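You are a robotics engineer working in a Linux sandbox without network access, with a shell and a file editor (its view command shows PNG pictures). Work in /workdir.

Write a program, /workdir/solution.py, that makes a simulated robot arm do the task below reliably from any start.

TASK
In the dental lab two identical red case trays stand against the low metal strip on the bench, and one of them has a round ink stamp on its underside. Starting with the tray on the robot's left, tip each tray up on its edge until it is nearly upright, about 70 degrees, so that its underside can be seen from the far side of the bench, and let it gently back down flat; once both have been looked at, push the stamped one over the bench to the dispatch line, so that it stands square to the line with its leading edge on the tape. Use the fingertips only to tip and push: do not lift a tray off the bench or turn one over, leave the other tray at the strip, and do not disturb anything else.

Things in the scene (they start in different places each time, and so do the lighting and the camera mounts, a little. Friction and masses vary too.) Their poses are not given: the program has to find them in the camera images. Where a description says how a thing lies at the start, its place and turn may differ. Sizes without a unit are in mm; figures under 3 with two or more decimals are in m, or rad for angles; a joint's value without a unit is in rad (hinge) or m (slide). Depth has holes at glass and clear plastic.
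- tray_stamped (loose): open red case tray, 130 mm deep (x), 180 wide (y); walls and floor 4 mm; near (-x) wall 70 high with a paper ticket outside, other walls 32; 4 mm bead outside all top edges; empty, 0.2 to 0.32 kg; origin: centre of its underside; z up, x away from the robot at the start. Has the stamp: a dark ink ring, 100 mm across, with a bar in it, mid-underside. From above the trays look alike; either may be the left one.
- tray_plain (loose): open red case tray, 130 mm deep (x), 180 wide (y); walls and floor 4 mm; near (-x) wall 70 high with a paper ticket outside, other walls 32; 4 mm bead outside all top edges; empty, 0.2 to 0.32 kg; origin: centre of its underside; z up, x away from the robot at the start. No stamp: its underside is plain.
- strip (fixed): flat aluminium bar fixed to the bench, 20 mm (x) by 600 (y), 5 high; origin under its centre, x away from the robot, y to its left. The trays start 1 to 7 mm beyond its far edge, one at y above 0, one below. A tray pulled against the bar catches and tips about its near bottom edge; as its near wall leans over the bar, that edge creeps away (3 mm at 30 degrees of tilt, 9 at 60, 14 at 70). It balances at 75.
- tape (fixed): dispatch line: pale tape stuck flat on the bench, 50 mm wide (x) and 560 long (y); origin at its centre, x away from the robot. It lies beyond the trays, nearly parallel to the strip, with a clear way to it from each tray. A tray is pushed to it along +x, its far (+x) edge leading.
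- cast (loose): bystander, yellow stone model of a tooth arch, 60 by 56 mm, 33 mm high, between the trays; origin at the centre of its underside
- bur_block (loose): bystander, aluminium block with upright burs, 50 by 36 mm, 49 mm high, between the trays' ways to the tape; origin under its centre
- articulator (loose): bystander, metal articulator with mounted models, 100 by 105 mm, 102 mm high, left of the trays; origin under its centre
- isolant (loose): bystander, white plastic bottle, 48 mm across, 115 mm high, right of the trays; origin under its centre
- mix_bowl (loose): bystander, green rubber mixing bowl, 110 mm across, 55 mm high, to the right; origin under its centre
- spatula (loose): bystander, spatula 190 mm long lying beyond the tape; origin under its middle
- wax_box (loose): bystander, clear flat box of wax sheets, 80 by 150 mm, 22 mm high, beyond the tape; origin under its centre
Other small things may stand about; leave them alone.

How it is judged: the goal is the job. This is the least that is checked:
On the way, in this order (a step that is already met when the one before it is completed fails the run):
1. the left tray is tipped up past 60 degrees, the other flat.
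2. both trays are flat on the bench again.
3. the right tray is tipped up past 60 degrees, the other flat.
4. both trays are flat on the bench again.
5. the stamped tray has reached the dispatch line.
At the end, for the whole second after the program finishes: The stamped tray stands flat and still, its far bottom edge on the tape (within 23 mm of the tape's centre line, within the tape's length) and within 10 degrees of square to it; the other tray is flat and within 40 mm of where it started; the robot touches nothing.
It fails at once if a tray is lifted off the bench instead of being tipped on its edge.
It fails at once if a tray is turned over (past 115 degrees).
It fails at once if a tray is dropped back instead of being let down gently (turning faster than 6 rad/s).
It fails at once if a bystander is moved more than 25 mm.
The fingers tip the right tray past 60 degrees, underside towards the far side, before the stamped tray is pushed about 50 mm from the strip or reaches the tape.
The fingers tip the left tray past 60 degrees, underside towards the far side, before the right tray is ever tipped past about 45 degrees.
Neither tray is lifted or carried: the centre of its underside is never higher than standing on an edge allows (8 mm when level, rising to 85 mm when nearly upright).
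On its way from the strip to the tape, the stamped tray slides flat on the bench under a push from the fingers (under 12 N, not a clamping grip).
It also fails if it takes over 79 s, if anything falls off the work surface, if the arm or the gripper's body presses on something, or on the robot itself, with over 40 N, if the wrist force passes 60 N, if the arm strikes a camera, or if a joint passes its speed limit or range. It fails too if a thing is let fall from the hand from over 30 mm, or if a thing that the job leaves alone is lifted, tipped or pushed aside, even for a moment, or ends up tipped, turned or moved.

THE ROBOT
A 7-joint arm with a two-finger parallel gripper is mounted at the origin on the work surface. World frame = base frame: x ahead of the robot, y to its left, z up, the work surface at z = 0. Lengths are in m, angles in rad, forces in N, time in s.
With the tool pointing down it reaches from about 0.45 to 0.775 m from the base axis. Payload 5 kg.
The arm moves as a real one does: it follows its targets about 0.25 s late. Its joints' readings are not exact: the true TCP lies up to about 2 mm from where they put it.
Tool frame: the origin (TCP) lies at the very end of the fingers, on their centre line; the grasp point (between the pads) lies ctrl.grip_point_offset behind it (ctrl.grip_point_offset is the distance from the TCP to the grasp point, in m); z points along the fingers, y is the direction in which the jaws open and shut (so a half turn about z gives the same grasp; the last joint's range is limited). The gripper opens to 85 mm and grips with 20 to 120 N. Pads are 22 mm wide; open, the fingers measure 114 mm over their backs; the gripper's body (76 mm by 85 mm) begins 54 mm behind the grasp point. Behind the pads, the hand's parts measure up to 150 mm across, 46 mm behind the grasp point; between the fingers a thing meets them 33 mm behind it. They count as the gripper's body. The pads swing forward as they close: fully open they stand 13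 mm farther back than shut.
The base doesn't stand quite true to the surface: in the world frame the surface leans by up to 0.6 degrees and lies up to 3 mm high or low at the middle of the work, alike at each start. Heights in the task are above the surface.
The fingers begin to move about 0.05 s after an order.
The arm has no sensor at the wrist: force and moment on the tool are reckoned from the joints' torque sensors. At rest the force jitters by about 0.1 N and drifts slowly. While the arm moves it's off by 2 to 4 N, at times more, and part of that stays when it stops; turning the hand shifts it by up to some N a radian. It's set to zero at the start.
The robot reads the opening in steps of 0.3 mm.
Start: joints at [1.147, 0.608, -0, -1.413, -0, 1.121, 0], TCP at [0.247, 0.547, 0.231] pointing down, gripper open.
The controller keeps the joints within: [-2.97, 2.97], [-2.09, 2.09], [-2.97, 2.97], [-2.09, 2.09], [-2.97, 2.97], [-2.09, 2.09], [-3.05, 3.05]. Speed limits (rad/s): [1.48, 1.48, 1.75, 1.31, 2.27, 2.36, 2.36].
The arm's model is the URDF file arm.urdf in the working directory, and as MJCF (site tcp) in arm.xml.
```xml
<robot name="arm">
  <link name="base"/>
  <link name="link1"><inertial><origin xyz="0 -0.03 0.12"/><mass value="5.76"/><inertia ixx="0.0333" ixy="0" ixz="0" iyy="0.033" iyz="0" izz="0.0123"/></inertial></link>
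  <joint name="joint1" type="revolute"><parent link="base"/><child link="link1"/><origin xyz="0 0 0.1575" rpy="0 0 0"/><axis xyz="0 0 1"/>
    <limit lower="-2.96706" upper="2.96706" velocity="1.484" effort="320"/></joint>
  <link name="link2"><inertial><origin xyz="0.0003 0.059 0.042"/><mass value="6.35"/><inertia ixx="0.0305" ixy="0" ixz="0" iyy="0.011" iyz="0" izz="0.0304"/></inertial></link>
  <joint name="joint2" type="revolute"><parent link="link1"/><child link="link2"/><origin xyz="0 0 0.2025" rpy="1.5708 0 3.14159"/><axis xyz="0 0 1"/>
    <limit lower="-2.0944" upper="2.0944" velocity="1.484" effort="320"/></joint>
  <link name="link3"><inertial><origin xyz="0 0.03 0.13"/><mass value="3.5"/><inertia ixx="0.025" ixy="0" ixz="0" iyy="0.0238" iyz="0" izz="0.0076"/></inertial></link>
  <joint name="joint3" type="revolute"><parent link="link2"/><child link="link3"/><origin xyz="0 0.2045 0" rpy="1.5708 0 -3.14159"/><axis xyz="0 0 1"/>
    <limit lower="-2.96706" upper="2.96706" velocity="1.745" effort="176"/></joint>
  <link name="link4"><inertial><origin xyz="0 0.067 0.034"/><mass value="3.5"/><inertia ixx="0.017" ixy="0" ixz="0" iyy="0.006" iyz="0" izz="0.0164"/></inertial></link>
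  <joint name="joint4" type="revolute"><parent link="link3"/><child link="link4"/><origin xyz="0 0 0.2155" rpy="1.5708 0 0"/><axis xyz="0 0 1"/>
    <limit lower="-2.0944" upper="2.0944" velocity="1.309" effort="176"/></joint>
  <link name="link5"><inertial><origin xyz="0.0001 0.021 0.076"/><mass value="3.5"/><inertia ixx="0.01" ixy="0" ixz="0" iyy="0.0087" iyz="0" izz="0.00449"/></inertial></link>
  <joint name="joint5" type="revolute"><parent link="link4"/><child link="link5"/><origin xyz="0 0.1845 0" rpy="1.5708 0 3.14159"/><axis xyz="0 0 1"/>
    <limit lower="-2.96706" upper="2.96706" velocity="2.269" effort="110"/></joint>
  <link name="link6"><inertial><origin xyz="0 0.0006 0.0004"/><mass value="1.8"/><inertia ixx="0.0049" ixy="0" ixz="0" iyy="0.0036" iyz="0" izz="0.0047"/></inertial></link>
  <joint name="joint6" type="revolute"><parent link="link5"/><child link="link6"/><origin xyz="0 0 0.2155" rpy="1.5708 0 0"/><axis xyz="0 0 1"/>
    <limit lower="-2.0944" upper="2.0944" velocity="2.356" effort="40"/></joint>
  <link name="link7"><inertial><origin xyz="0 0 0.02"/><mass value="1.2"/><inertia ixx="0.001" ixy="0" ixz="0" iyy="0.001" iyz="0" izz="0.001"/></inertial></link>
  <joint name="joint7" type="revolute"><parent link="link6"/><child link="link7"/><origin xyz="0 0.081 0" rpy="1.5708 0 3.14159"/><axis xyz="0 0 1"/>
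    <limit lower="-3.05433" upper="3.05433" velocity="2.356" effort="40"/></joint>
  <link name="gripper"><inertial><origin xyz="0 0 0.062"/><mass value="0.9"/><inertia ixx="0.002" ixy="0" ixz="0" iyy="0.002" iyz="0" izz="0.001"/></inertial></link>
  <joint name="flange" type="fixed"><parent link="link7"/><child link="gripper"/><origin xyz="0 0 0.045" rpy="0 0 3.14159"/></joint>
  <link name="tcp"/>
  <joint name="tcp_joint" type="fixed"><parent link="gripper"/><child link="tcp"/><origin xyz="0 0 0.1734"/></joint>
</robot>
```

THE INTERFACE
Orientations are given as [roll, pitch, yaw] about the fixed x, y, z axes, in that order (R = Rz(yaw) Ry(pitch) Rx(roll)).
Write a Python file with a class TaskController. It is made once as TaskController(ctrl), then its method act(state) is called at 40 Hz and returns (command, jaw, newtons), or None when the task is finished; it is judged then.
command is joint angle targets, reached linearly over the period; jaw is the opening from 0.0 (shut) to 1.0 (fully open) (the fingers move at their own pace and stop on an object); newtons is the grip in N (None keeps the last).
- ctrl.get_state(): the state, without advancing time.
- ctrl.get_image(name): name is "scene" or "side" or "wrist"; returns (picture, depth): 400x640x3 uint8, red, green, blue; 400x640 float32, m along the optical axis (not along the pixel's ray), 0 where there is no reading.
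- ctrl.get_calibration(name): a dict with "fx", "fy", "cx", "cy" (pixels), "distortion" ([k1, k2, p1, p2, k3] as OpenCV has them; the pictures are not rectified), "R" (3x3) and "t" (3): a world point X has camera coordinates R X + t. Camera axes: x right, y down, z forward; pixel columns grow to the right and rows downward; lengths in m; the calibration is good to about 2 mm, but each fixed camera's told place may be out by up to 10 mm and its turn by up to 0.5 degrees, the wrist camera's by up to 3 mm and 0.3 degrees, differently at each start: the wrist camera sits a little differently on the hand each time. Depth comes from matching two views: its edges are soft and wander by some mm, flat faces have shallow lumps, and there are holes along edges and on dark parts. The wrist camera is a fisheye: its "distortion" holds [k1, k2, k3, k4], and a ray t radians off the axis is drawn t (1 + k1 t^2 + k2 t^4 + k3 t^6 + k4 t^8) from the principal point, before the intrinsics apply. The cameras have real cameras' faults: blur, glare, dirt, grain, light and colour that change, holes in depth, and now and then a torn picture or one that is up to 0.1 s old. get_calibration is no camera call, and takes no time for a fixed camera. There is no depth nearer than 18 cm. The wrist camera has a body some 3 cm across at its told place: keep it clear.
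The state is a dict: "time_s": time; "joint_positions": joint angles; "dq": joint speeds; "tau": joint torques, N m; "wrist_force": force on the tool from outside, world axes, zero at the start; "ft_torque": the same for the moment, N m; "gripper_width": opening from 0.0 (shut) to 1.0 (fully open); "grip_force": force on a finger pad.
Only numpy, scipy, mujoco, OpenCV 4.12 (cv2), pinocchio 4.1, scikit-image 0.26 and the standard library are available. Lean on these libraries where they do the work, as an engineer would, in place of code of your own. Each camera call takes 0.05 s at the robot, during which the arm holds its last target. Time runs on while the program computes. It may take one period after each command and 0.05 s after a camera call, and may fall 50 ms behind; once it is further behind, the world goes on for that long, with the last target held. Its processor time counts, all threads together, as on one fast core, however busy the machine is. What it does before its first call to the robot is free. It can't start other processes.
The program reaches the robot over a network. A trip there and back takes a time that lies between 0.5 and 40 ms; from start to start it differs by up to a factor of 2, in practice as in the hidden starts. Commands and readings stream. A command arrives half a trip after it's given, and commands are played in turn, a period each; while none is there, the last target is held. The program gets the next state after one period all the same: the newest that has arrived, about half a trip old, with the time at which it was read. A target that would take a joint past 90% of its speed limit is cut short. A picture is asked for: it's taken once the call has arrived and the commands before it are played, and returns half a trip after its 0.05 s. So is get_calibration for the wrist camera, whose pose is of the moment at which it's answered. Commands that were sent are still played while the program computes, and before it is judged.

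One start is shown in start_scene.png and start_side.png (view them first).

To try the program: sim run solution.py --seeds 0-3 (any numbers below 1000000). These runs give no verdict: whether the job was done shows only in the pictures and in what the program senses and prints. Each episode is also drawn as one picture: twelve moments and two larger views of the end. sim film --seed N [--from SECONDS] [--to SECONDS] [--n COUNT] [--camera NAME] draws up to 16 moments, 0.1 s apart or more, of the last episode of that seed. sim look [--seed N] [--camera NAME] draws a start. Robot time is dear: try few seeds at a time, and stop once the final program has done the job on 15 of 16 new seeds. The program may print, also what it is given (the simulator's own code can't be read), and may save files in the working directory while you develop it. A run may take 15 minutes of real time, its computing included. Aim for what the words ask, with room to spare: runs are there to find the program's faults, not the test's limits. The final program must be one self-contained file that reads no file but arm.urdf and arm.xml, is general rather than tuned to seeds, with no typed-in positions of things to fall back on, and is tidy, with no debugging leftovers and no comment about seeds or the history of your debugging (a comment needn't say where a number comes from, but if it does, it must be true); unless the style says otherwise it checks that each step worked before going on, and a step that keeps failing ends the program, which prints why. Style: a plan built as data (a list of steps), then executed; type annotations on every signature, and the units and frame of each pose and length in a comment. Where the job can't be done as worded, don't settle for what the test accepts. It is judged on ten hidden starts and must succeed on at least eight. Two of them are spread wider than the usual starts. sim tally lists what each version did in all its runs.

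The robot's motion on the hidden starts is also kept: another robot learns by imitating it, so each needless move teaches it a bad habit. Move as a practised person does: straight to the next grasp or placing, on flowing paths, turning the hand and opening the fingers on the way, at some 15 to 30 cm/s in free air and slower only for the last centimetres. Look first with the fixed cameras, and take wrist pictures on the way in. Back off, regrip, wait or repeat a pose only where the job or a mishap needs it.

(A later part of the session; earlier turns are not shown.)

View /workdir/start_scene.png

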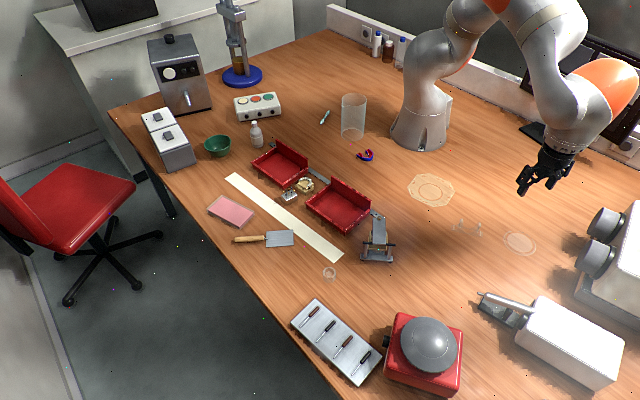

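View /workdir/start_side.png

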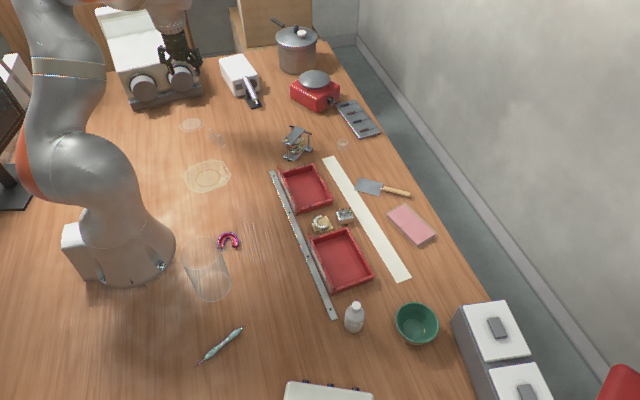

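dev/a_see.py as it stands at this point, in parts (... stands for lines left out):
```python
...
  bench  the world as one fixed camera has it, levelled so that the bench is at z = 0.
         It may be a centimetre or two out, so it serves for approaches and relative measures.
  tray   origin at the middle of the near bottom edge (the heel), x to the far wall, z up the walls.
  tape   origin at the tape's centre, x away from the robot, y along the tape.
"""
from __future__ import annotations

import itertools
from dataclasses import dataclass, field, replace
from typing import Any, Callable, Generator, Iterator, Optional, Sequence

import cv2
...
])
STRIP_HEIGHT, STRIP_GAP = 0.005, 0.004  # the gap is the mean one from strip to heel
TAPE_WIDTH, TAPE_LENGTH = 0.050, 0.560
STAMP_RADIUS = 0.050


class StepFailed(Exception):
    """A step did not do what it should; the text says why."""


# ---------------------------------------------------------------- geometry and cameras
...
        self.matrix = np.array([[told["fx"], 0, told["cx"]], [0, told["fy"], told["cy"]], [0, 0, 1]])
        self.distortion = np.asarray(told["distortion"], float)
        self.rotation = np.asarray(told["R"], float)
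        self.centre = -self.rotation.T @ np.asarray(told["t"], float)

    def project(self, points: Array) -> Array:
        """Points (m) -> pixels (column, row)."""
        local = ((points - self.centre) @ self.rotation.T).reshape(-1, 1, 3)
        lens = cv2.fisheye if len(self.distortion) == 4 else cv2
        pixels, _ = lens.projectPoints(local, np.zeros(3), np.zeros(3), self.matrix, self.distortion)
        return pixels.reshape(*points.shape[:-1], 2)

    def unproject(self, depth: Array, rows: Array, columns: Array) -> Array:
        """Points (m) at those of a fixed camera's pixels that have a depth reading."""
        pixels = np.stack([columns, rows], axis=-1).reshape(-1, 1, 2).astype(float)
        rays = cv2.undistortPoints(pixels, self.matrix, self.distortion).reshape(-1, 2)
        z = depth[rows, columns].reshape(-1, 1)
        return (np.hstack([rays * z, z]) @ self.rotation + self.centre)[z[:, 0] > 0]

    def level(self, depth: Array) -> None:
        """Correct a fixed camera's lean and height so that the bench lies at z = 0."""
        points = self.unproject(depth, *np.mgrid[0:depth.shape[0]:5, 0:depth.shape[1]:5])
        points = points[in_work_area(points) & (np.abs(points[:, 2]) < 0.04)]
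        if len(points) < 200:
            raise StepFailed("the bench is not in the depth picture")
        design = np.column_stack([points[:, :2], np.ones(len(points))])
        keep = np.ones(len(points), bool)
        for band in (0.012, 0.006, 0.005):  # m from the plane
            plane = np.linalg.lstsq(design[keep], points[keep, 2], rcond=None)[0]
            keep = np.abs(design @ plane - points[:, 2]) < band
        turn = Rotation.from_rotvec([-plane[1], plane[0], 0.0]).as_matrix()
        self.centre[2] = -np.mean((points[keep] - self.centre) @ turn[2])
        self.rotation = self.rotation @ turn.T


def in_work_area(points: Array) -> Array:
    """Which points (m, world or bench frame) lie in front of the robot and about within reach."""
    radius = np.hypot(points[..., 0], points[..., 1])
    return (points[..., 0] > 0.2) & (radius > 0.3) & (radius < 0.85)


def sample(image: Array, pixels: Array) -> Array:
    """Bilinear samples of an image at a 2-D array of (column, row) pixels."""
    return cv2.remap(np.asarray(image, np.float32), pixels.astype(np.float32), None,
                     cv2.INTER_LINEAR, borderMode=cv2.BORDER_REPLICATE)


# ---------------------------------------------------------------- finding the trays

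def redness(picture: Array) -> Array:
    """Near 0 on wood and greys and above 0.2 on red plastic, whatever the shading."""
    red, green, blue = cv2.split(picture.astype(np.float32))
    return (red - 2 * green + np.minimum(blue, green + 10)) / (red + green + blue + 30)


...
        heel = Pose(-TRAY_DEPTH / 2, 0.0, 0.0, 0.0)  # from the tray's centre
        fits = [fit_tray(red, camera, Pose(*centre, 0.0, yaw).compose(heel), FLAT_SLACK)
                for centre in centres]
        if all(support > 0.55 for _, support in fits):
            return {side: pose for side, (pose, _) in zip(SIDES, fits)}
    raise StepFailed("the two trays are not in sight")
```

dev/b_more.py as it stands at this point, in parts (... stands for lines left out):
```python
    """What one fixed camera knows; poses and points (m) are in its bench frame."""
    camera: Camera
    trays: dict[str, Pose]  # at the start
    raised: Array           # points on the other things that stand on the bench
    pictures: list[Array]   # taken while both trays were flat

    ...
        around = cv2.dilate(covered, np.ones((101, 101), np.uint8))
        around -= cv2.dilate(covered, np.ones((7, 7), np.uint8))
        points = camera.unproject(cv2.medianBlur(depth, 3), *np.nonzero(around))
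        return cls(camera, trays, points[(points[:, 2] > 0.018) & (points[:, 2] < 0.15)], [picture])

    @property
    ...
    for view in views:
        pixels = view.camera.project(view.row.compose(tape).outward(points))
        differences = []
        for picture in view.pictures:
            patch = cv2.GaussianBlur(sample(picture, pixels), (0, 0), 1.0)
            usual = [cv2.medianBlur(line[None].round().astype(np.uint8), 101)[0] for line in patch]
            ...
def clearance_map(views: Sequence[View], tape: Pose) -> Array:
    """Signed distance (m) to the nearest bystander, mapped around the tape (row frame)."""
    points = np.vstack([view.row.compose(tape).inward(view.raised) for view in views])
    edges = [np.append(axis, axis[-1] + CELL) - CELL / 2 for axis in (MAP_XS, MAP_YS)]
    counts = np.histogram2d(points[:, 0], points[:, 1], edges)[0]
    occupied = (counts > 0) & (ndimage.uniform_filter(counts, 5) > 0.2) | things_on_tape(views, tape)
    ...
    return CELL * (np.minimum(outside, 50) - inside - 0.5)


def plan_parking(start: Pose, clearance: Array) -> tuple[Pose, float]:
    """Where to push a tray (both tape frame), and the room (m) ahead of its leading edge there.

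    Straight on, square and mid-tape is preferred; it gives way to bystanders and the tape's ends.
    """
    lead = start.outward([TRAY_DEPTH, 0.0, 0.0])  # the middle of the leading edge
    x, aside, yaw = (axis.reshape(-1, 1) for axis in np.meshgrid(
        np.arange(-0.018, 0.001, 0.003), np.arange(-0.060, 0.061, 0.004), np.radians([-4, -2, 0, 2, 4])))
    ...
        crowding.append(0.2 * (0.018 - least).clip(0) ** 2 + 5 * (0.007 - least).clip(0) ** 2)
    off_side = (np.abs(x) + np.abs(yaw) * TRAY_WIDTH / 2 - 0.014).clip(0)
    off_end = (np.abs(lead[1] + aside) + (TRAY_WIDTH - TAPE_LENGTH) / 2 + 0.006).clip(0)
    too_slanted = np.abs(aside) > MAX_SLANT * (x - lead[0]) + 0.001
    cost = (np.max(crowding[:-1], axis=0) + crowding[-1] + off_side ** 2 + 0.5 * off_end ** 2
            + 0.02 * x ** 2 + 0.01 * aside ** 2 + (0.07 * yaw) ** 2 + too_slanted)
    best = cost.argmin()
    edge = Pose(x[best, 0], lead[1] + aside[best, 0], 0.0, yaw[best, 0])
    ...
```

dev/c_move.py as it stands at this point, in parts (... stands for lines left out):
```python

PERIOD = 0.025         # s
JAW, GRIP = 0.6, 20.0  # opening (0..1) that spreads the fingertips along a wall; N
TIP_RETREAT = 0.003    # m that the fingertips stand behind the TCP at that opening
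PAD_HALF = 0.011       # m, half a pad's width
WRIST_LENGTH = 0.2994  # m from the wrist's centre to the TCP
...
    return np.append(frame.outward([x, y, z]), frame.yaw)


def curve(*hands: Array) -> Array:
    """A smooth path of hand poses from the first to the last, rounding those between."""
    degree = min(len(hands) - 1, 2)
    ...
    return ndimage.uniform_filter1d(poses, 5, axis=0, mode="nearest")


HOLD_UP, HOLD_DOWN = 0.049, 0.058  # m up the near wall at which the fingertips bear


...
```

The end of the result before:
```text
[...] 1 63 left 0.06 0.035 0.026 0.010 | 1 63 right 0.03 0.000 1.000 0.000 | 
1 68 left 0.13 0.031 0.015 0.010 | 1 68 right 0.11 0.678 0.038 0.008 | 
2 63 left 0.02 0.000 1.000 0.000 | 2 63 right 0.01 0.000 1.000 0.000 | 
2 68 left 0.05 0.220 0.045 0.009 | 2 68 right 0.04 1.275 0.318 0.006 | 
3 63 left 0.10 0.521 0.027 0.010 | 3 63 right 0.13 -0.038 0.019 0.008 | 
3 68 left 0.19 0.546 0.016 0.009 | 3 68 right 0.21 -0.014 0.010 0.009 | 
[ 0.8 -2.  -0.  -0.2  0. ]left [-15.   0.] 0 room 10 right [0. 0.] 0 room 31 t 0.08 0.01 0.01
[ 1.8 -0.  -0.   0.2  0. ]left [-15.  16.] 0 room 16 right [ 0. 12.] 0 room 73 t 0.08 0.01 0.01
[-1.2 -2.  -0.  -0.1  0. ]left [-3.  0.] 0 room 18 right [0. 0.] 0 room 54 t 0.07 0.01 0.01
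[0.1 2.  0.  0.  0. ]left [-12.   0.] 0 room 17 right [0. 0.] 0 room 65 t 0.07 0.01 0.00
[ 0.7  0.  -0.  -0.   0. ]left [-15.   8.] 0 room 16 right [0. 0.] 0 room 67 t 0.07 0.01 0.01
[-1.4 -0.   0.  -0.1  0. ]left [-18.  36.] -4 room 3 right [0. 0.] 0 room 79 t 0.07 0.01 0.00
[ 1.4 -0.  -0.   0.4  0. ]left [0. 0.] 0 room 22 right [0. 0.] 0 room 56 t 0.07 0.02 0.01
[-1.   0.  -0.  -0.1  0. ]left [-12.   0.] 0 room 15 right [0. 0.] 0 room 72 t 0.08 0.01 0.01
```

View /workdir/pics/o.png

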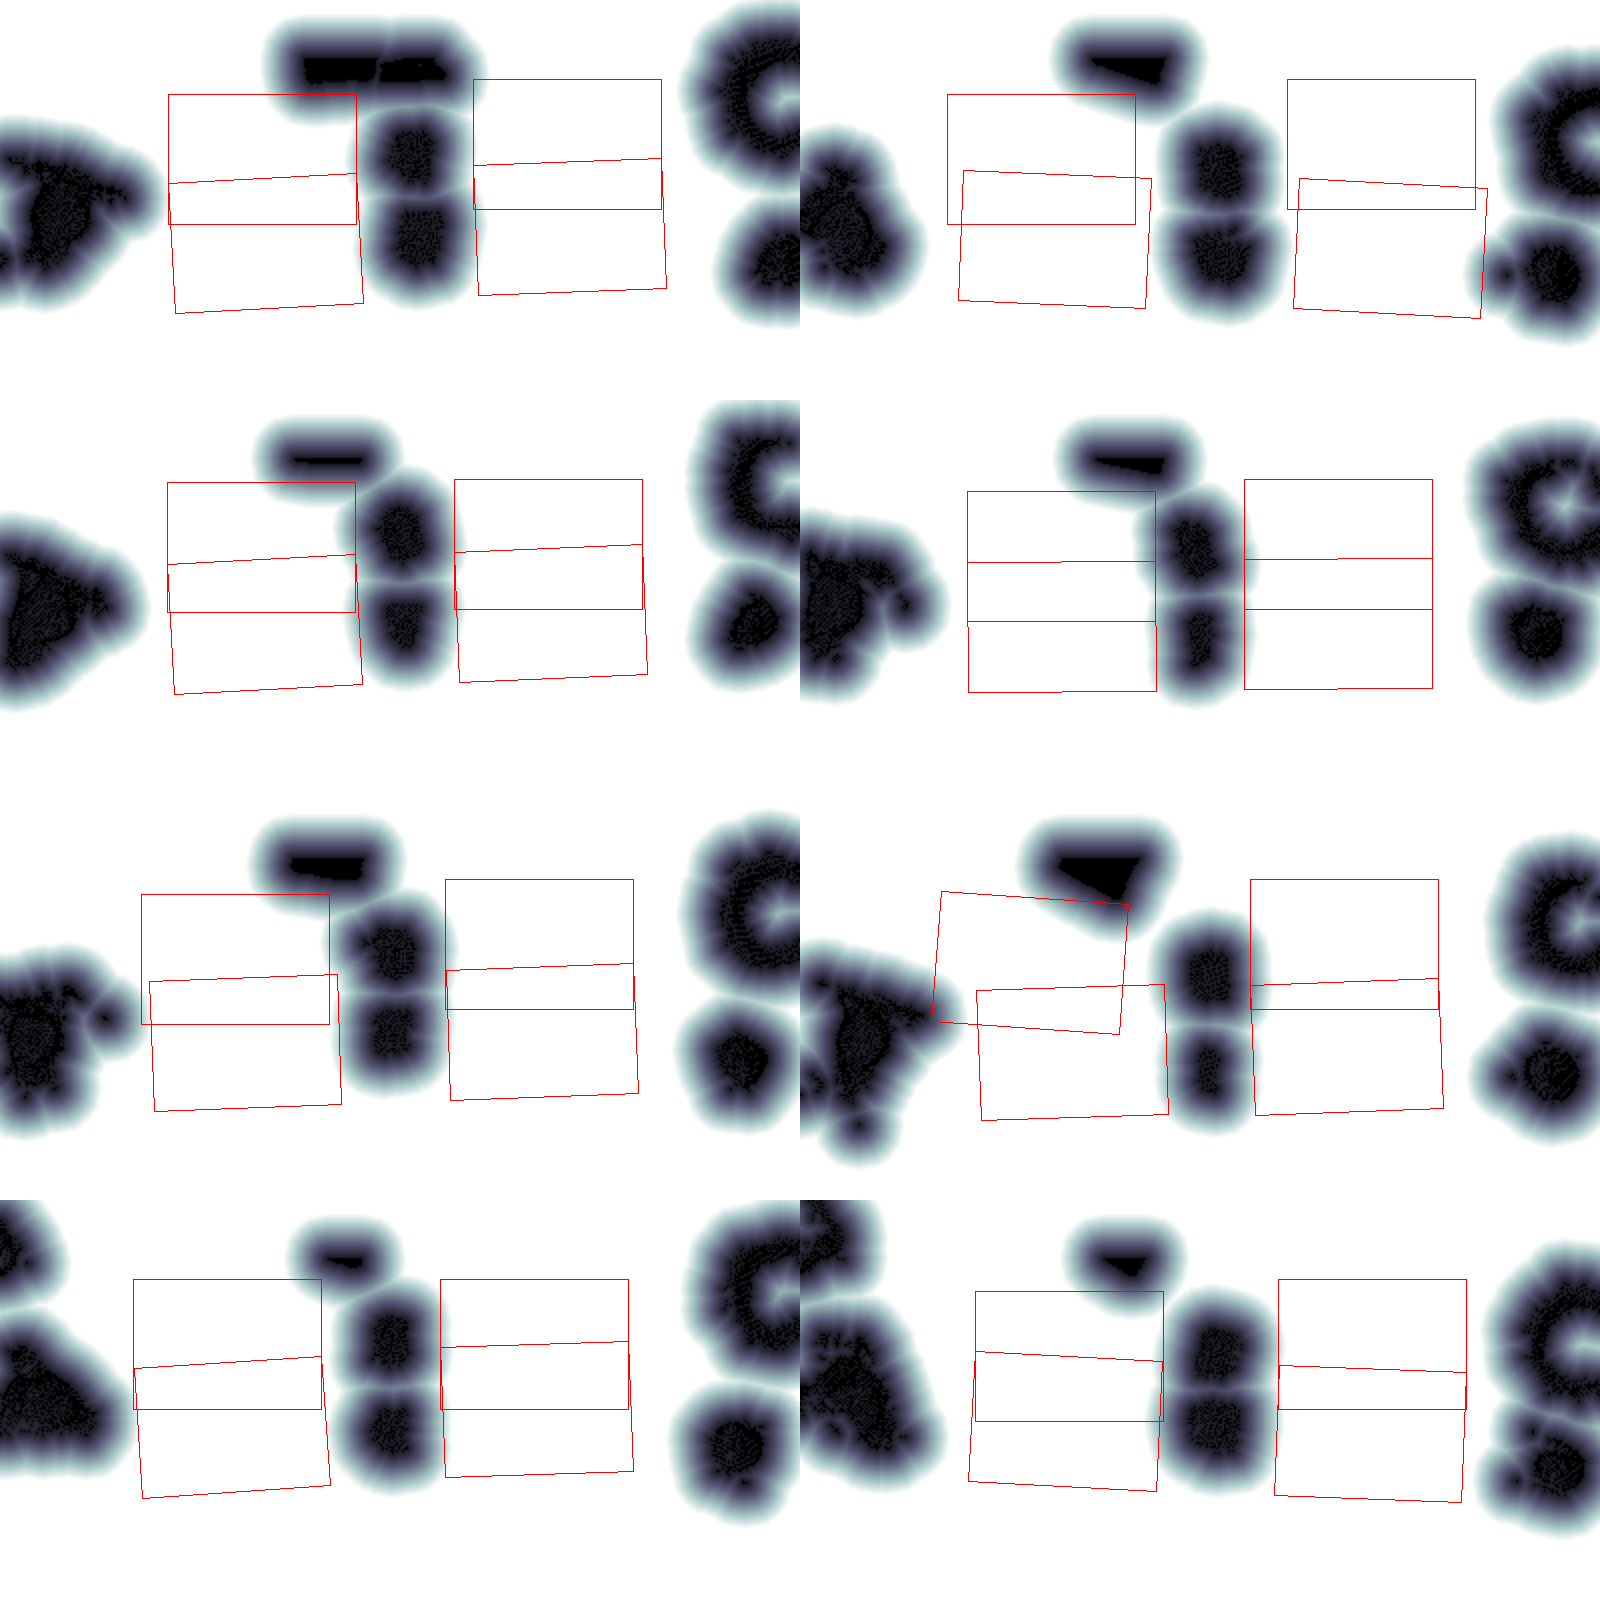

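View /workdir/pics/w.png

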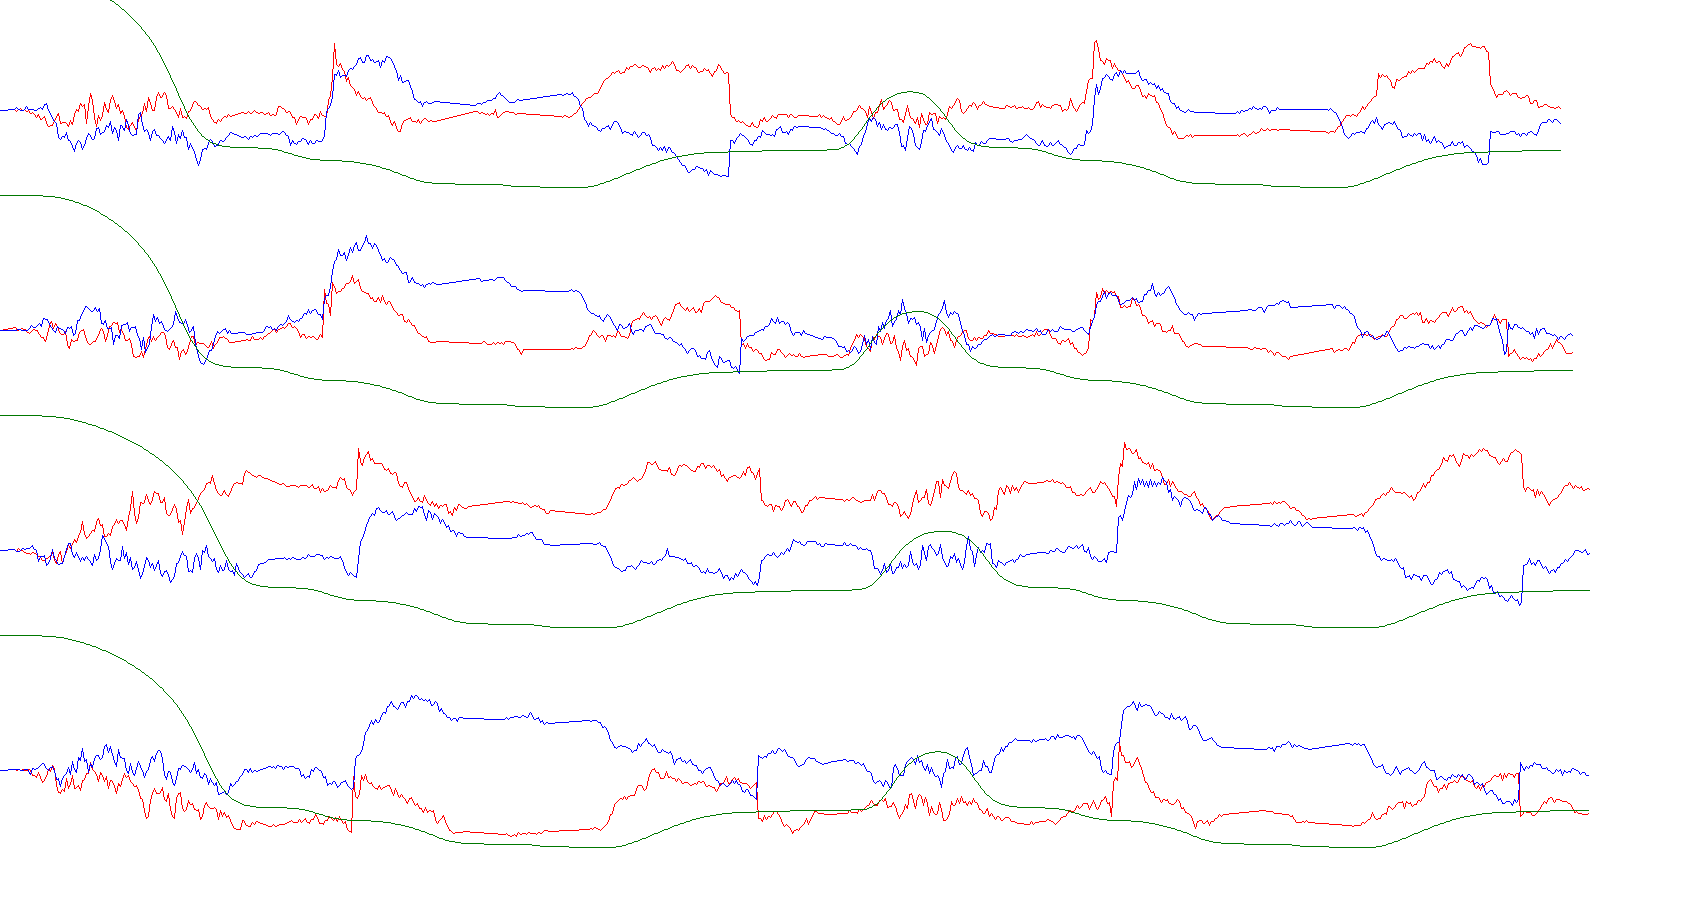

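```bash
cd /workdir; cat > dev/e_ctl.py <<'E'


# ---------------------------------------------------------------- the plan and its execution

FREE_SPEED, FREE_ACCELERATION = 0.28, 0.7  # m/s, m/s^2
NEAR_SPEED, PUSH_SPEED = 0.05, 0.07        # m/s
RAISE_SPEED, LOWER_SPEED = 0.045, 0.035    # m/s, of the fingertips
GENTLE_ACCELERATION = 0.15                 # m/s^2
ENTRY = (0.040, 0.0, 0.062)  # m, tray frame: where the fingertips come in, clear of the near wall
CROSSING_HEIGHT = 0.105      # m above the bench, over the things between the trays
APPROACH_HEIGHT = 0.200      # m above the bench, to come in over the tall things beside the trays
FIRST_TILT, SHOW_TILT, MAX_TILT = np.radians([68.0, 70.0, 72.0])  # a tray balances at 75 degrees
GOOD_FACING = 0.13           # see facing(): enough of a view to read the underside easily
MAX_FORCE = 20.0             # N
ATTEMPTS = 3

Motion = Iterable[Command]


@dataclass(frozen=True)
class Step:
    """One step of the plan. Its action gives the commands, and raises StepFailed if it went wrong."""
    name: str
    action: Callable[..., Motion]
    arguments: tuple[str, ...] = ()


class TaskController:
    def __init__(self, ctrl: Any) -> None:
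        self.ctrl = ctrl
        self.arm = Arm()
        self.state = ctrl.get_state()
        self.joints = np.array(self.state["joint_positions"])  # last commanded, rad
        self.hand = self.arm.hand(self.joints)                 # last commanded hand pose
        self.views: dict[str, View] = {}
        self.tape: Optional[Pose] = None     # row frame
        self.trays: dict[str, Pose] = {}     # starting poses by the wrist camera, world frame
        self.resting: dict[str, Pose] = {}   # poses after being let down, tape frame
        self.held_tilt: Optional[float] = None  # rad, commanded while the fingertips hold a tray
        self.tilt_shortfall = 0.0            # rad, commanded less measured tilt
        self.shown: dict[str, Pose] = {}     # tipped poses, the scene camera's bench frame
        self.ink: dict[str, tuple[float, float]] = {}  # see ink_contrast()
        self.stamped = ""                    # its side
        self.commands = self.execute(self.plan())

    def plan(self) -> list[Step]:
        steps = [Step("survey the bench", self.survey)]
        for side in SIDES:
            steps += [Step(f"reach into the {side} tray", self.reach, (side,)),
                      Step(f"locate the {side} tray", self.locate, (side,)),
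                      Step(f"tip the {side} tray", self.tip, (side,)),
                      Step(f"read the {side} underside", self.read, (side,)),
                      Step(f"let the {side} tray down", self.let_down, (side,))]
        return steps + [Step("choose the stamped tray", self.choose),
                        Step("push it to the dispatch line", self.push),
                        Step("withdraw", self.withdraw)]

    def act(self, state: dict[str, Any]) -> Optional[Command]:
        self.state = state
        return next(self.commands, None)

    def execute(self, steps: list[Step]) -> Iterator[Command]:
        for step in steps:
            for attempt in range(1, ATTEMPTS + 1):
                try:
                    yield from step.action(*step.arguments)
                    break
                except StepFailed as failure:
                    print(f"'{step.name}' failed (attempt {attempt} of {ATTEMPTS}): {failure}")
            else:
                print(f"Stopping: could not {step.name}.")
                with contextlib.suppress(StepFailed):
                    yield from self.release()
                return
        print("Done.")

    # ------------------------------------------------------------ moving

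    def move(self, legs: Sequence[tuple[Array, float]], acceleration: float) -> Motion:
        """Follow legs as in paced(), unless the hand meets something firm."""
        for hand in paced(legs, acceleration):
            if np.linalg.norm(self.state["wrist_force"]) > MAX_FORCE:
                raise StepFailed("the hand is pressing on something")
            self.joints, self.hand = self.arm.solve(hand, self.joints), hand
            yield self.joints, JAW, GRIP

    def catch_up(self, within: float) -> Motion:
        """Let the lagging arm come within this distance (m) of its target."""
        for _ in range(round(1.5 / PERIOD)):
            if np.linalg.norm((self.arm.hand(self.state["joint_positions"]) - self.hand)[:3]) < within:
                return
            yield self.joints, JAW, GRIP
        raise StepFailed("the arm did not reach its target")

    def strip(self) -> Pose:
        """The foot of the strip's far edge at the tray last located, world frame."""
        return list(self.trays.values())[-1].compose(Pose(-STRIP_GAP, 0.0, 0.0, 0.0))

    def release(self) -> Motion:
        """Let a held tray down and come away from its wall.

        The fingertips ride up the wall on the way. That draws the crept heel back to the strip
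        early; left out there, it would slip back all at once as the load grows.
        """
        if self.held_tilt is None:
            return
        tilts = np.linspace(self.held_tilt, 0.0, 80)
        arc = tipping_arc(self.strip(), tilts, np.interp(tilts, np.radians([30, 62]), [HOLD_DOWN, HOLD_UP]))
        away = curve(arc[-1], hand_at(self.strip(), WALL + PAD_HALF + 0.014, 0.0, HOLD_DOWN))
        yield from self.move([(arc, LOWER_SPEED), (away, LOWER_SPEED)], GENTLE_ACCELERATION)
        self.held_tilt = None

    # ------------------------------------------------------------ measuring

    def measure_tilt(self, side: str, expected: float) -> float:
        """A held tray's tilt (rad) by the fixed cameras."""
        fits = {name: view.fit_tipped(self.ctrl.get_image(name)[0], side, expected)
                for name, view in self.views.items()}
        tilts = [pose.tilt for pose, support in fits.values() if support > MIN_SUPPORT]
        if not tilts:
            raise StepFailed("the tray has not come up with the fingertips")
        self.shown[side] = fits["scene"][0]
        return float(np.mean(tilts))

    def measure_flat(self, expected: Pose) -> Pose:
        """The pose of a tray that should stand flat near the expected one (both tape frame)."""
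        poses = []
        for name, view in self.views.items():
            view.pictures.append(self.ctrl.get_image(name)[0])
            tape = view.row.compose(self.tape)
            pose, support = fit_tray(redness(view.pictures[-1]), view.camera, tape.compose(expected), FLAT_SLACK)
            if support > MIN_SUPPORT:
                poses.append(tape.relative(pose))
        if not poses:
            raise StepFailed("the tray does not stand flat where it should")
        return mean_pose(poses)

    def tape_in_world(self) -> Pose:
        return row_pose(self.trays).compose(self.tape)

    # ------------------------------------------------------------ the steps

    def survey(self) -> Motion:
        """Find the trays and the tape. Only the scene camera, which sees the undersides, is a must."""
        tapes = []
        for name in FIXED_CAMERAS:
            try:
                view = View.of(*self.ctrl.get_image(name), Camera(self.ctrl.get_calibration(name)))
                self.views[name] = view
                tapes.append(view.row.relative(find_tape(view.pictures[0], view.camera, view.row)))
            except StepFailed as failure:
                print(f"In the {name} camera, {failure}.")
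        if "scene" not in self.views or not tapes:
            raise StepFailed("the trays or the tape were not found")
        if np.ptp([tape.x for tape in tapes]) > 0.008:
            raise StepFailed("the cameras disagree about the tape")
        self.tape = mean_pose(tapes)
        return ()

    def reach(self, side: str) -> Motion:
        tray = mean_pose([view.trays[side] for view in self.views.values()])  # roughly world frame
        if self.hand[2] > CROSSING_HEIGHT:
            via = [hand_at(tray, *ENTRY[:2], APPROACH_HEIGHT)]
        else:
            via = [at_height(self.hand, CROSSING_HEIGHT), hand_at(tray, *ENTRY[:2], CROSSING_HEIGHT)]
        yield from self.move([(curve(self.hand, *via, hand_at(tray, *ENTRY)), FREE_SPEED)], FREE_ACCELERATION)
        yield from self.catch_up(0.002)

    def locate(self, side: str) -> Motion:
        """Fix the tray in the world frame: its height by wrist depth, the rest by its outline."""
        picture, depth = self.ctrl.get_image("wrist")
        camera = Camera(self.ctrl.get_calibration("wrist"))
        rough = mean_pose([view.trays[side] for view in self.views.values()])
        pose, support = fit_tray(redness(picture), camera, rough, (0.02, 0.02, 0.005, 0.1, 0.0), (24, 12, 5, 3))
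        if support < 0.4 or np.hypot(pose.x - rough.x, pose.y - rough.y) > 0.03:
            raise StepFailed("the wrist camera does not see the tray where it should be")
        points = camera.cloud(depth)
        plane, _ = bench_plane(points[np.hypot(*pose.inward(points).T[:2]) < 0.25], (0.008, 0.003, 0.002, 0.002))
        self.trays[side] = replace(pose, z=plane @ [pose.x, pose.y, 1.0])
        return ()

    def tip(self, side: str) -> Motion:
        """Draw the near wall back over the strip, then trim the tilt to what the cameras measure."""
        yield from self.release()
        scene = self.views["scene"]
        lacking = GOOD_FACING - facing(scene.camera, tipped(scene.trays[side], SHOW_TILT))
        wanted = np.clip(SHOW_TILT + lacking, SHOW_TILT, MAX_TILT)
        aim = wanted if self.shown else FIRST_TILT  # wary until the shortfall has been measured
        for _ in range(4):
            tilts = np.linspace(self.held_tilt or 0.0, min(aim + self.tilt_shortfall, np.radians(79)), 80)
            arc = tipping_arc(self.strip(), tilts, HOLD_UP)
            legs = [(arc, RAISE_SPEED)]
            if self.held_tilt is None:
                via = hand_at(self.strip(), WALL + PAD_HALF + 0.018, 0.0, HOLD_UP)
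                legs.insert(0, (curve(self.hand, via, arc[0]), NEAR_SPEED))
            yield from self.move(legs, GENTLE_ACCELERATION)
            self.held_tilt = tilts[-1]
            yield from self.catch_up(0.0006)
            tilt = self.measure_tilt(side, aim)
            self.tilt_shortfall, aim = self.held_tilt - tilt, wanted
            if abs(tilt - wanted) < np.radians(1.0 if lacking > 0 else 2.5):
                print(f"The {side} tray stands at {np.degrees(tilt):.1f} degrees.")
                return
        raise StepFailed(f"the tray stays at {np.degrees(tilt):.0f} degrees")

    def read(self, side: str) -> Motion:
        """Average scene pictures until the underside is clearly stamped or clearly plain."""
        scene, total = self.views["scene"], 0.0
        for count in range(1, 13):
            total = total + self.ctrl.get_image("scene")[0].astype(np.float32)
            if count % 2 == 0:
                pose, _ = scene.fit_tipped(total / count, side, self.shown[side].tilt)
                contrast, error = self.ink[side] = ink_contrast(total / count, scene.camera, pose)
                if abs(contrast - INK_THRESHOLD) > 4 * error:
                    break
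        print(f"Ink contrast on the {side} underside: {contrast:.2f} +- {error:.2f}.")
        return ()

    def let_down(self, side: str) -> Motion:
        yield from self.release()
        start = self.tape_in_world().relative(self.trays[side])
        pose = self.resting[side] = self.measure_flat(replace(start, z=0.0))
        if np.hypot(pose.x - start.x, pose.y - start.y) > 0.03:
            raise StepFailed("the tray has left its place at the strip")

    def choose(self) -> Motion:
        """Exactly one tray is stamped: take the likelier of the two possibilities."""
        evidence = {side: (min(contrast, 2 * INK_THRESHOLD) - INK_THRESHOLD) / (error ** 2 + 0.08 ** 2)
                    for side, (contrast, error) in self.ink.items()}
        log_odds = 2 * INK_THRESHOLD * (evidence["left"] - evidence["right"])
        if abs(log_odds) < 3:
            raise StepFailed("the undersides cannot be told apart")
        self.stamped = "left" if log_odds > 0 else "right"
        print(f"The {self.stamped} tray has the stamp.")
        return ()

    def push(self) -> Motion:
        """Push on the inside of the far wall, so that the tray trails square behind the fingertips."""
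        tape, tray = self.tape_in_world(), self.resting[self.stamped]
        goal, room = plan_parking(tray, clearance_map(list(self.views.values()), self.tape))
        travel = tray.inward(goal.outward(LEADING_EDGE)) - LEADING_EDGE  # m, tray frame
        # The fingertips' place (m, tray frame) puts the line of push through the tray's middle.
        x, z = TRAY_DEPTH - WALL - PAD_HALF, 0.017
        y = np.clip(TRAY_DEPTH / 2 * travel[1] / max(travel[0], 0.03), -0.034, 0.034)
        start = tape.compose(tray)
        ready, touching = hand_at(start, x - 0.012, y, z), hand_at(start, x + 0.004, y, z)
        if abs(start.inward(self.hand[:3])[1]) < TRAY_WIDTH / 2:
            via = [hand_at(start, x - 0.035, y, z)]
        else:
            via = [at_height(self.hand, CROSSING_HEIGHT), hand_at(start, x - 0.050, y, CROSSING_HEIGHT),
                   hand_at(start, x - 0.035, y, z)]
        legs = [(curve(self.hand, *via, ready), FREE_SPEED), (curve(ready, touching), NEAR_SPEED)]
        # With little room ahead, stop short and finish on a fresh measurement.
        short, tolerance = (0.006, 0.0015) if room < 0.009 else (0.0, 0.003 if abs(lead_of(goal)) > 0.01 else 0.008)
        legs.append((curve(touching, hand_at(tape.compose(goal), x - short, y, z)), PUSH_SPEED))
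        for _ in range(4):
            yield from self.move(legs, FREE_ACCELERATION)
            yield from self.catch_up(0.0008)
            tray = self.resting[self.stamped] = self.measure_flat(goal)
            remaining = lead_of(goal) - lead_of(tray)
            if remaining < tolerance:
                return
            onward = self.hand + np.append(remaining * tape.rotation()[:, 0], 0.0)
            legs = [(curve(self.hand, onward), NEAR_SPEED)]
        raise StepFailed(f"the tray stays {1000 * remaining:.0f} mm short")

    def withdraw(self) -> Motion:
        """Leave the wall, rise out of the tray and check how it stands."""
        if self.hand[2] < CROSSING_HEIGHT / 2:
            back = hand_at(Pose(*self.hand), -0.015, 0.0, 0.004)
            path = curve(self.hand, back, at_height(back, CROSSING_HEIGHT))
            yield from self.move([(path, FREE_SPEED)], FREE_ACCELERATION)
        tray = self.measure_flat(self.resting[self.stamped])
        report = (f"leading edge is {1000 * lead_of(tray):+.0f} mm from the tape's centre line "
                  f"and {np.degrees(tray.yaw):+.1f} degrees from square")
        if abs(lead_of(tray)) > 0.022 or abs(tray.yaw) > np.radians(7):
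            raise StepFailed(f"the tray's {report}")
        print(f"The stamped tray's {report}.")
E
python3 - <<'E'
s=''.join(open('dev/'+f).read() for f in('a_see.py','b_more.py','c_move.py','e_ctl.py'))
def rep(a,b):
    global s
    assert s.count(a)==1,a
    s=s.replace(a,b)
rep('import itertools\nfrom dataclasses import dataclass, field, replace\nfrom typing import Any, Callable, Generator, Iterator,','import contextlib\nimport itertools\nfrom dataclasses import dataclass, replace\nfrom typing import Any, Callable, Iterable, Iterator,')
rep("  tape   origin","  row    origin midway between the two trays' heels at the start, y through both, to the left.\n  tape   origin")
rep("STAMP_RADIUS = 0.050\n","""STAMP_RADIUS = 0.050
LEADING_EDGE = np.array([TRAY_DEPTH, 0.0, 0.0])  # middle of the far bottom edge, tray frame

MIN_SUPPORT = 0.55    # share of a tray's outline that a fixed camera must find
INK_THRESHOLD = 0.28  # contrast about midway between a plain and a stamped underside
""")
rep("support > 0.55","support > MIN_SUPPORT")
rep("""        self.centre = -self.rotation.T @ np.asarray(told["t"], float)
""","""        self.centre = -self.rotation.T @ np.asarray(told["t"], float)
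        self.lens = cv2.fisheye if len(self.distortion) == 4 else cv2
""")
rep("""        lens = cv2.fisheye if len(self.distortion) == 4 else cv2
        pixels, _ = lens.""","        pixels, _ = self.lens.")
a=s.index('    def unproject');b=s.index('def in_work_area')
s=s[:a]+'''    def unproject(self, depth: Array, rows: Array, columns: Array) -> Array:
        """Points (m) at those of the pixels that have a depth reading."""
        pixels = np.stack([columns, rows], axis=-1).reshape(-1, 1, 2).astype(float)
        rays = self.lens.undistortPoints(pixels, self.matrix, self.distortion).reshape(-1, 2)
        z = depth[rows, columns].reshape(-1, 1)
        return (np.hstack([rays * z, z]) @ self.rotation + self.centre)[z[:, 0] > 0]

    def cloud(self, depth: Array) -> Array:
        """Points (m) thinly spread over a whole depth picture."""
        return self.unproject(depth, *np.mgrid[0:depth.shape[0]:5, 0:depth.shape[1]:5])

    def sees_through(self, depth: Array, points: Array) -> Array:
        """Which points (m) lie well in front of the surfaces in a depth picture."""
        measured = sample(ndimage.minimum_filter(depth, 3), self.project(points)[None])[0]
        return measured > (points - self.centre) @ self.rotation[2] + 0.02

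    def level(self, depth: Array) -> None:
        """Correct a fixed camera's lean and height so that the bench lies at z = 0."""
        points = self.cloud(depth)
        plane, points = bench_plane(points[in_work_area(points)], (0.012, 0.006, 0.005))
        turn = Rotation.from_rotvec([-plane[1], plane[0], 0.0]).as_matrix()
        self.centre[2] = -np.mean((points - self.centre) @ turn[2])
        self.rotation = self.rotation @ turn.T


def bench_plane(points: Array, bands: Sequence[float]) -> tuple[Array, Array]:
    """(a, b, c) of the bench z = a x + b y + c, and the points on it (m, world frame).

    bands: how far (m) from the plane points are kept in each round.
    """
    design = np.column_stack([points[:, :2], np.ones(len(points))])
    keep = np.abs(points[:, 2]) < 3 * bands[0]
    for band in bands:
        if keep.sum() < 200:
            raise StepFailed("the bench is not in the depth picture")
        plane = np.linalg.lstsq(design[keep], points[keep, 2], rcond=None)[0]
        keep = np.abs(design @ plane - points[:, 2]) < band
    return plane, points[keep]


'''+s[b:]
rep("""        plane, _ = bench_plane(points[np.hypot(*pose.inward(points).T[:2]) < 0.25], (0.008, 0.003, 0.002, 0.002))
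""","""        x, y, _ = np.abs(pose.inward(points) - LEADING_EDGE / 2).T  # m from the tray's middle
        beside = (np.hypot(x, y) < 0.25) & (y > TRAY_WIDTH / 2 + 0.01)
        plane, _ = bench_plane(points[beside], (0.005, 0.003, 0.002, 0.002))
""")
rep("    raised: Array           # points","    depth: Array            # the depth picture at the start\n    raised: Array           # points")
rep("return cls(camera, trays, points[","return cls(camera, trays, depth, points[")
rep("""    edges = [np.append""","""    for view in views:  # depth smears at edges; the other camera sees through the smears
        points = points[~view.camera.sees_through(view.depth, view.row.compose(tape).outward(points))]
    edges = [np.append""")
rep("""def plan_parking(""",'''def lead_of(tray: Pose) -> float:
    """How far (m) the leading edge of a tray (tape frame) is past the tape's centre line."""
    return float(tray.outward(LEADING_EDGE)[0])


def plan_parking(''')
rep("start.outward([TRAY_DEPTH, 0.0, 0.0])  # the middle of the leading edge","start.outward(LEADING_EDGE)")
rep("    too_slanted = np.abs(aside) > MAX_SLANT * (x - lead[0]) + 0.001\n","    barred = (np.abs(aside) > MAX_SLANT * (x - lead[0]) + 0.001) | (off_side > 0.008)\n")
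rep("+ too_slanted)","+ barred)")
rep("for picture in view.pictures:","for picture in view.pictures[:3]:  # those from before the push")
rep("def curve(",'''def at_height(hand: Array, z: float) -> Array:
    """The hand pose straight above or below another, at z (m, world frame)."""
    return np.array([hand[0], hand[1], z, hand[3]])


def curve(''')
rep("TIP_RETREAT = 0.003    # m that the fingertips stand","TIP_RETREAT = 0.006    # m that the fingertips' bearing corners stand")
rep("HOLD_UP, HOLD_DOWN = 0.049, 0.058","HOLD_UP, HOLD_DOWN = 0.051, 0.059")
open('solution.py','w').write(s)
E
cat > dev/hook.py <<'E'


import pickle,time
_Base=TaskController
class _Rec:
    def __init__(s,c): s.c=c;s.log=[]
    def get_state(s): return s.c.get_state()
    def get_calibration(s,n):
        r=s.c.get_calibration(n);s.log.append(('cal',n,r));return r
    def get_image(s,n):
        r=s.c.get_image(n);s.log.append(('img',n,r if len(s.log)<4 or n=='wrist' else (r[0],None)));return r
np.set_printoptions(precision=1,suppress=True);_S=np.array([1e3,1e3,1e3,57.3,57.3])
_pp=plan_parking
def plan_parking(a,b):
    g,r=_pp(a,b);print('  park',(g.outward(LEADING_EDGE)-[0,a.outward(LEADING_EDGE)[1],0])[:2]*1e3,'y %.0f yaw %.0f room %.0f'%(g.outward(LEADING_EDGE)[1]*1e3,g.yaw*57.3,r*1e3));return g,r
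_ft=fit_tray;_F=[]
def fit_tray(*a):
    r=_ft(*a);_F.append(r);return r
class TaskController(_Base):
    def __init__(s,c): s.tr=[];super().__init__(_Rec(c))
    def measure_tilt(s,side,e):
        r=super().measure_tilt(side,e);print('  tilt cmd %.1f'%(s.held_tilt*57.3),['%.1f/%.2f'%(p.tilt*57.3,u) for p,u in(_F[-3],_F[-1])],'facing %.2f'%facing(s.views['scene'].camera,s.shown[side]),s.trays[side].vector()*_S);return r
    def measure_flat(s,e):
        try: return super().measure_flat(e)
        finally: print('  flat',*['%s/%.2f'%((e.relative(v.row.compose(s.tape).relative(p)).vector()*_S)[[0,1,3]],u) for v,(p,u) in zip(s.views.values(),_F[-2:])])
    def act(s,st):
        r=super().act(st);s.tr.append(np.r_[st['time_s'],s.hand,s.arm.hand(st['joint_positions']),st['wrist_force'],st['joint_positions']])
        if r is None:
            f='/workdir/data/r_%d.pkl'%time.time_ns();print(f,'q4 %.3f'%np.array(s.tr)[:,15].min());pickle.dump((s.ctrl.log,s.tr),open(f,'wb'))
        return r
E
cat solution.py dev/hook.py > dev/run.py; sim run dev/run.py --seeds 0,2,4,5
```

```text
seed 0: stopped at 9.42 s: the program stopped with an error, or used up its computing time (9.42 s)
  peaks (forces smoothed over 0.04 s; joint_speed as a share of its limit): {'wrist_N': 4.23, 'joint_speed': 0.38}
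  printed:
    Traceback (most recent call last):
      File "/workdir/dev/run.py", line 892, in act
        r=super().act(st);s.tr.append(np.r_[st['time_s'],s.hand,s.arm.hand(st['joint_positions']),st['wrist_force'],st['joint_positions']])
      File "/workdir/dev/run.py", line 645, in act
        return next(self.commands, None)
      File "/workdir/dev/run.py", line 651, in execute
        yield from step.action(*step.arguments)
      File "/workdir/dev/run.py", line 808, in let_down
        start = self.tape_in_world().relative(self.trays[side])
                ~~~~~~~~~~~~~~~~~~^^
      File "/workdir/dev/run.py", line 724, in tape_in_world
        return row_pose(self.trays).compose(self.tape)
               ~~~~~~~~^^^^^^^^^^^^
      File "/workdir/dev/run.py", line 368, in row_pose
        left, right = trays["left"], trays["right"]
                                     ~~~~~^^^^^^^^^
    KeyError: 'right'
      tilt cmd 68.0 ['66.9/0.82', '67.0/0.89'] facing 0.09 [460.1  66.7   1.2  -9.3   0. ]
      tilt cmd 71.1 ['70.7/0.91', '70.8/0.85'] facing 0.15 [460.1  66.7   1.2  -9.3   0. ]
    The left tray stands at 70.8 degrees.
    Ink contrast on the left underside: 0.04 +- 0.02.
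seed 2: stopped at 8.25 s: the program stopped with an error, or used up its computing time (8.25 s)
  peaks (forces smoothed over 0.04 s; joint_speed as a share of its limit): {'wrist_N': 4.7, 'joint_speed': 0.32}
  printed:
    Traceback (most recent call last):
      File "/workdir/dev/run.py", line 892, in act
        r=super().act(st);s.tr.append(np.r_[st['time_s'],s.hand,s.arm.hand(st['joint_positions']),st['wrist_force'],st['joint_positions']])
      File "/workdir/dev/run.py", line 645, in act
        return next(self.commands, None)
      File "/workdir/dev/run.py", line 651, in execute
        yield from step.action(*step.arguments)
      File "/workdir/dev/run.py", line 808, in let_down
        start = self.tape_in_world().relative(self.trays[side])
                ~~~~~~~~~~~~~~~~~~^^
      File "/workdir/dev/run.py", line 724, in tape_in_world
        return row_pose(self.trays).compose(self.tape)
               ~~~~~~~~^^^^^^^^^^^^
      File "/workdir/dev/run.py", line 368, in row_pose
        left, right = trays["left"], trays["right"]
                                     ~~~~~^^^^^^^^^
    KeyError: 'right'
      tilt cmd 68.0 ['72.6/0.99', '71.5/0.80'] facing 0.24 [448.3 227.9  -1.4  -6.9   0. ]
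    The left tray stands at 72.0 degrees.
    Ink contrast on the left underside: 0.01 +- 0.01.
seed 4: stopped at 8.90 s: the program stopped with an error, or used up its computing time (8.9 s)
  peaks (forces smoothed over 0.04 s; joint_speed as a share of its limit): {'wrist_N': 4.86, 'joint_speed': 0.31}
  printed:
    Traceback (most recent call last):
      File "/workdir/dev/run.py", line 892, in act
        r=super().act(st);s.tr.append(np.r_[st['time_s'],s.hand,s.arm.hand(st['joint_positions']),st['wrist_force'],st['joint_positions']])
      File "/workdir/dev/run.py", line 645, in act
        return next(self.commands, None)
      File "/workdir/dev/run.py", line 651, in execute
        yield from step.action(*step.arguments)
      File "/workdir/dev/run.py", line 808, in let_down
        start = self.tape_in_world().relative(self.trays[side])
                ~~~~~~~~~~~~~~~~~~^^
      File "/workdir/dev/run.py", line 724, in tape_in_world
        return row_pose(self.trays).compose(self.tape)
               ~~~~~~~~^^^^^^^^^^^^
      File "/workdir/dev/run.py", line 368, in row_pose
        left, right = trays["left"], trays["right"]
                                     ~~~~~^^^^^^^^^
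    KeyError: 'right'
      tilt cmd 68.0 ['76.1/0.84', '74.2/0.74'] facing 0.29 [456.7 266.2  -3.7  -7.4   0. ]
      tilt cmd 62.9 ['68.0/0.79', '67.1/0.85'] facing 0.17 [456.7 266.2  -3.7  -7.4   0. ]
    The left tray stands at 67.5 degrees.
    Ink contrast on the left underside: 0.35 +- 0.01.
seed 5: stopped at 8.00 s: the program stopped with an error, or used up its computing time (8.0 s)
  peaks (forces smoothed over 0.04 s; joint_speed as a share of its limit): {'wrist_N': 4.71, 'joint_speed': 0.3}
  printed:
    Traceback (most recent call last):
      File "/workdir/dev/run.py", line 892, in act
        r=super().act(st);s.tr.append(np.r_[st['time_s'],s.hand,s.arm.hand(st['joint_positions']),st['wrist_force'],st['joint_positions']])
      File "/workdir/dev/run.py", line 645, in act
        return next(self.commands, None)
      File "/workdir/dev/run.py", line 651, in execute
        yield from step.action(*step.arguments)
      File "/workdir/dev/run.py", line 808, in let_down
        start = self.tape_in_world().relative(self.trays[side])
                ~~~~~~~~~~~~~~~~~~^^
      File "/workdir/dev/run.py", line 724, in tape_in_world
        return row_pose(self.trays).compose(self.tape)
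               ~~~~~~~~^^^^^^^^^^^^
      File "/workdir/dev/run.py", line 368, in row_pose
        left, right = trays["left"], trays["right"]
                                     ~~~~~^^^^^^^^^
    KeyError: 'right'
      tilt cmd 68.0 ['68.9/1.00', '68.3/0.83'] facing 0.22 [455.1 306.1  -1.7  -2.9   0. ]
    The left tray stands at 68.6 degrees.
    Ink contrast on the left underside: 0.06 +- 0.02.
seed 0 drawn, picture: /workdir/pics/film_18_0.png
seed 2 drawn, picture: /workdir/pics/film_18_2.png
seed 4 drawn, picture: /workdir/pics/film_18_4.png
seed 5 drawn, picture: /workdir/pics/film_18_5.png
4 run
```

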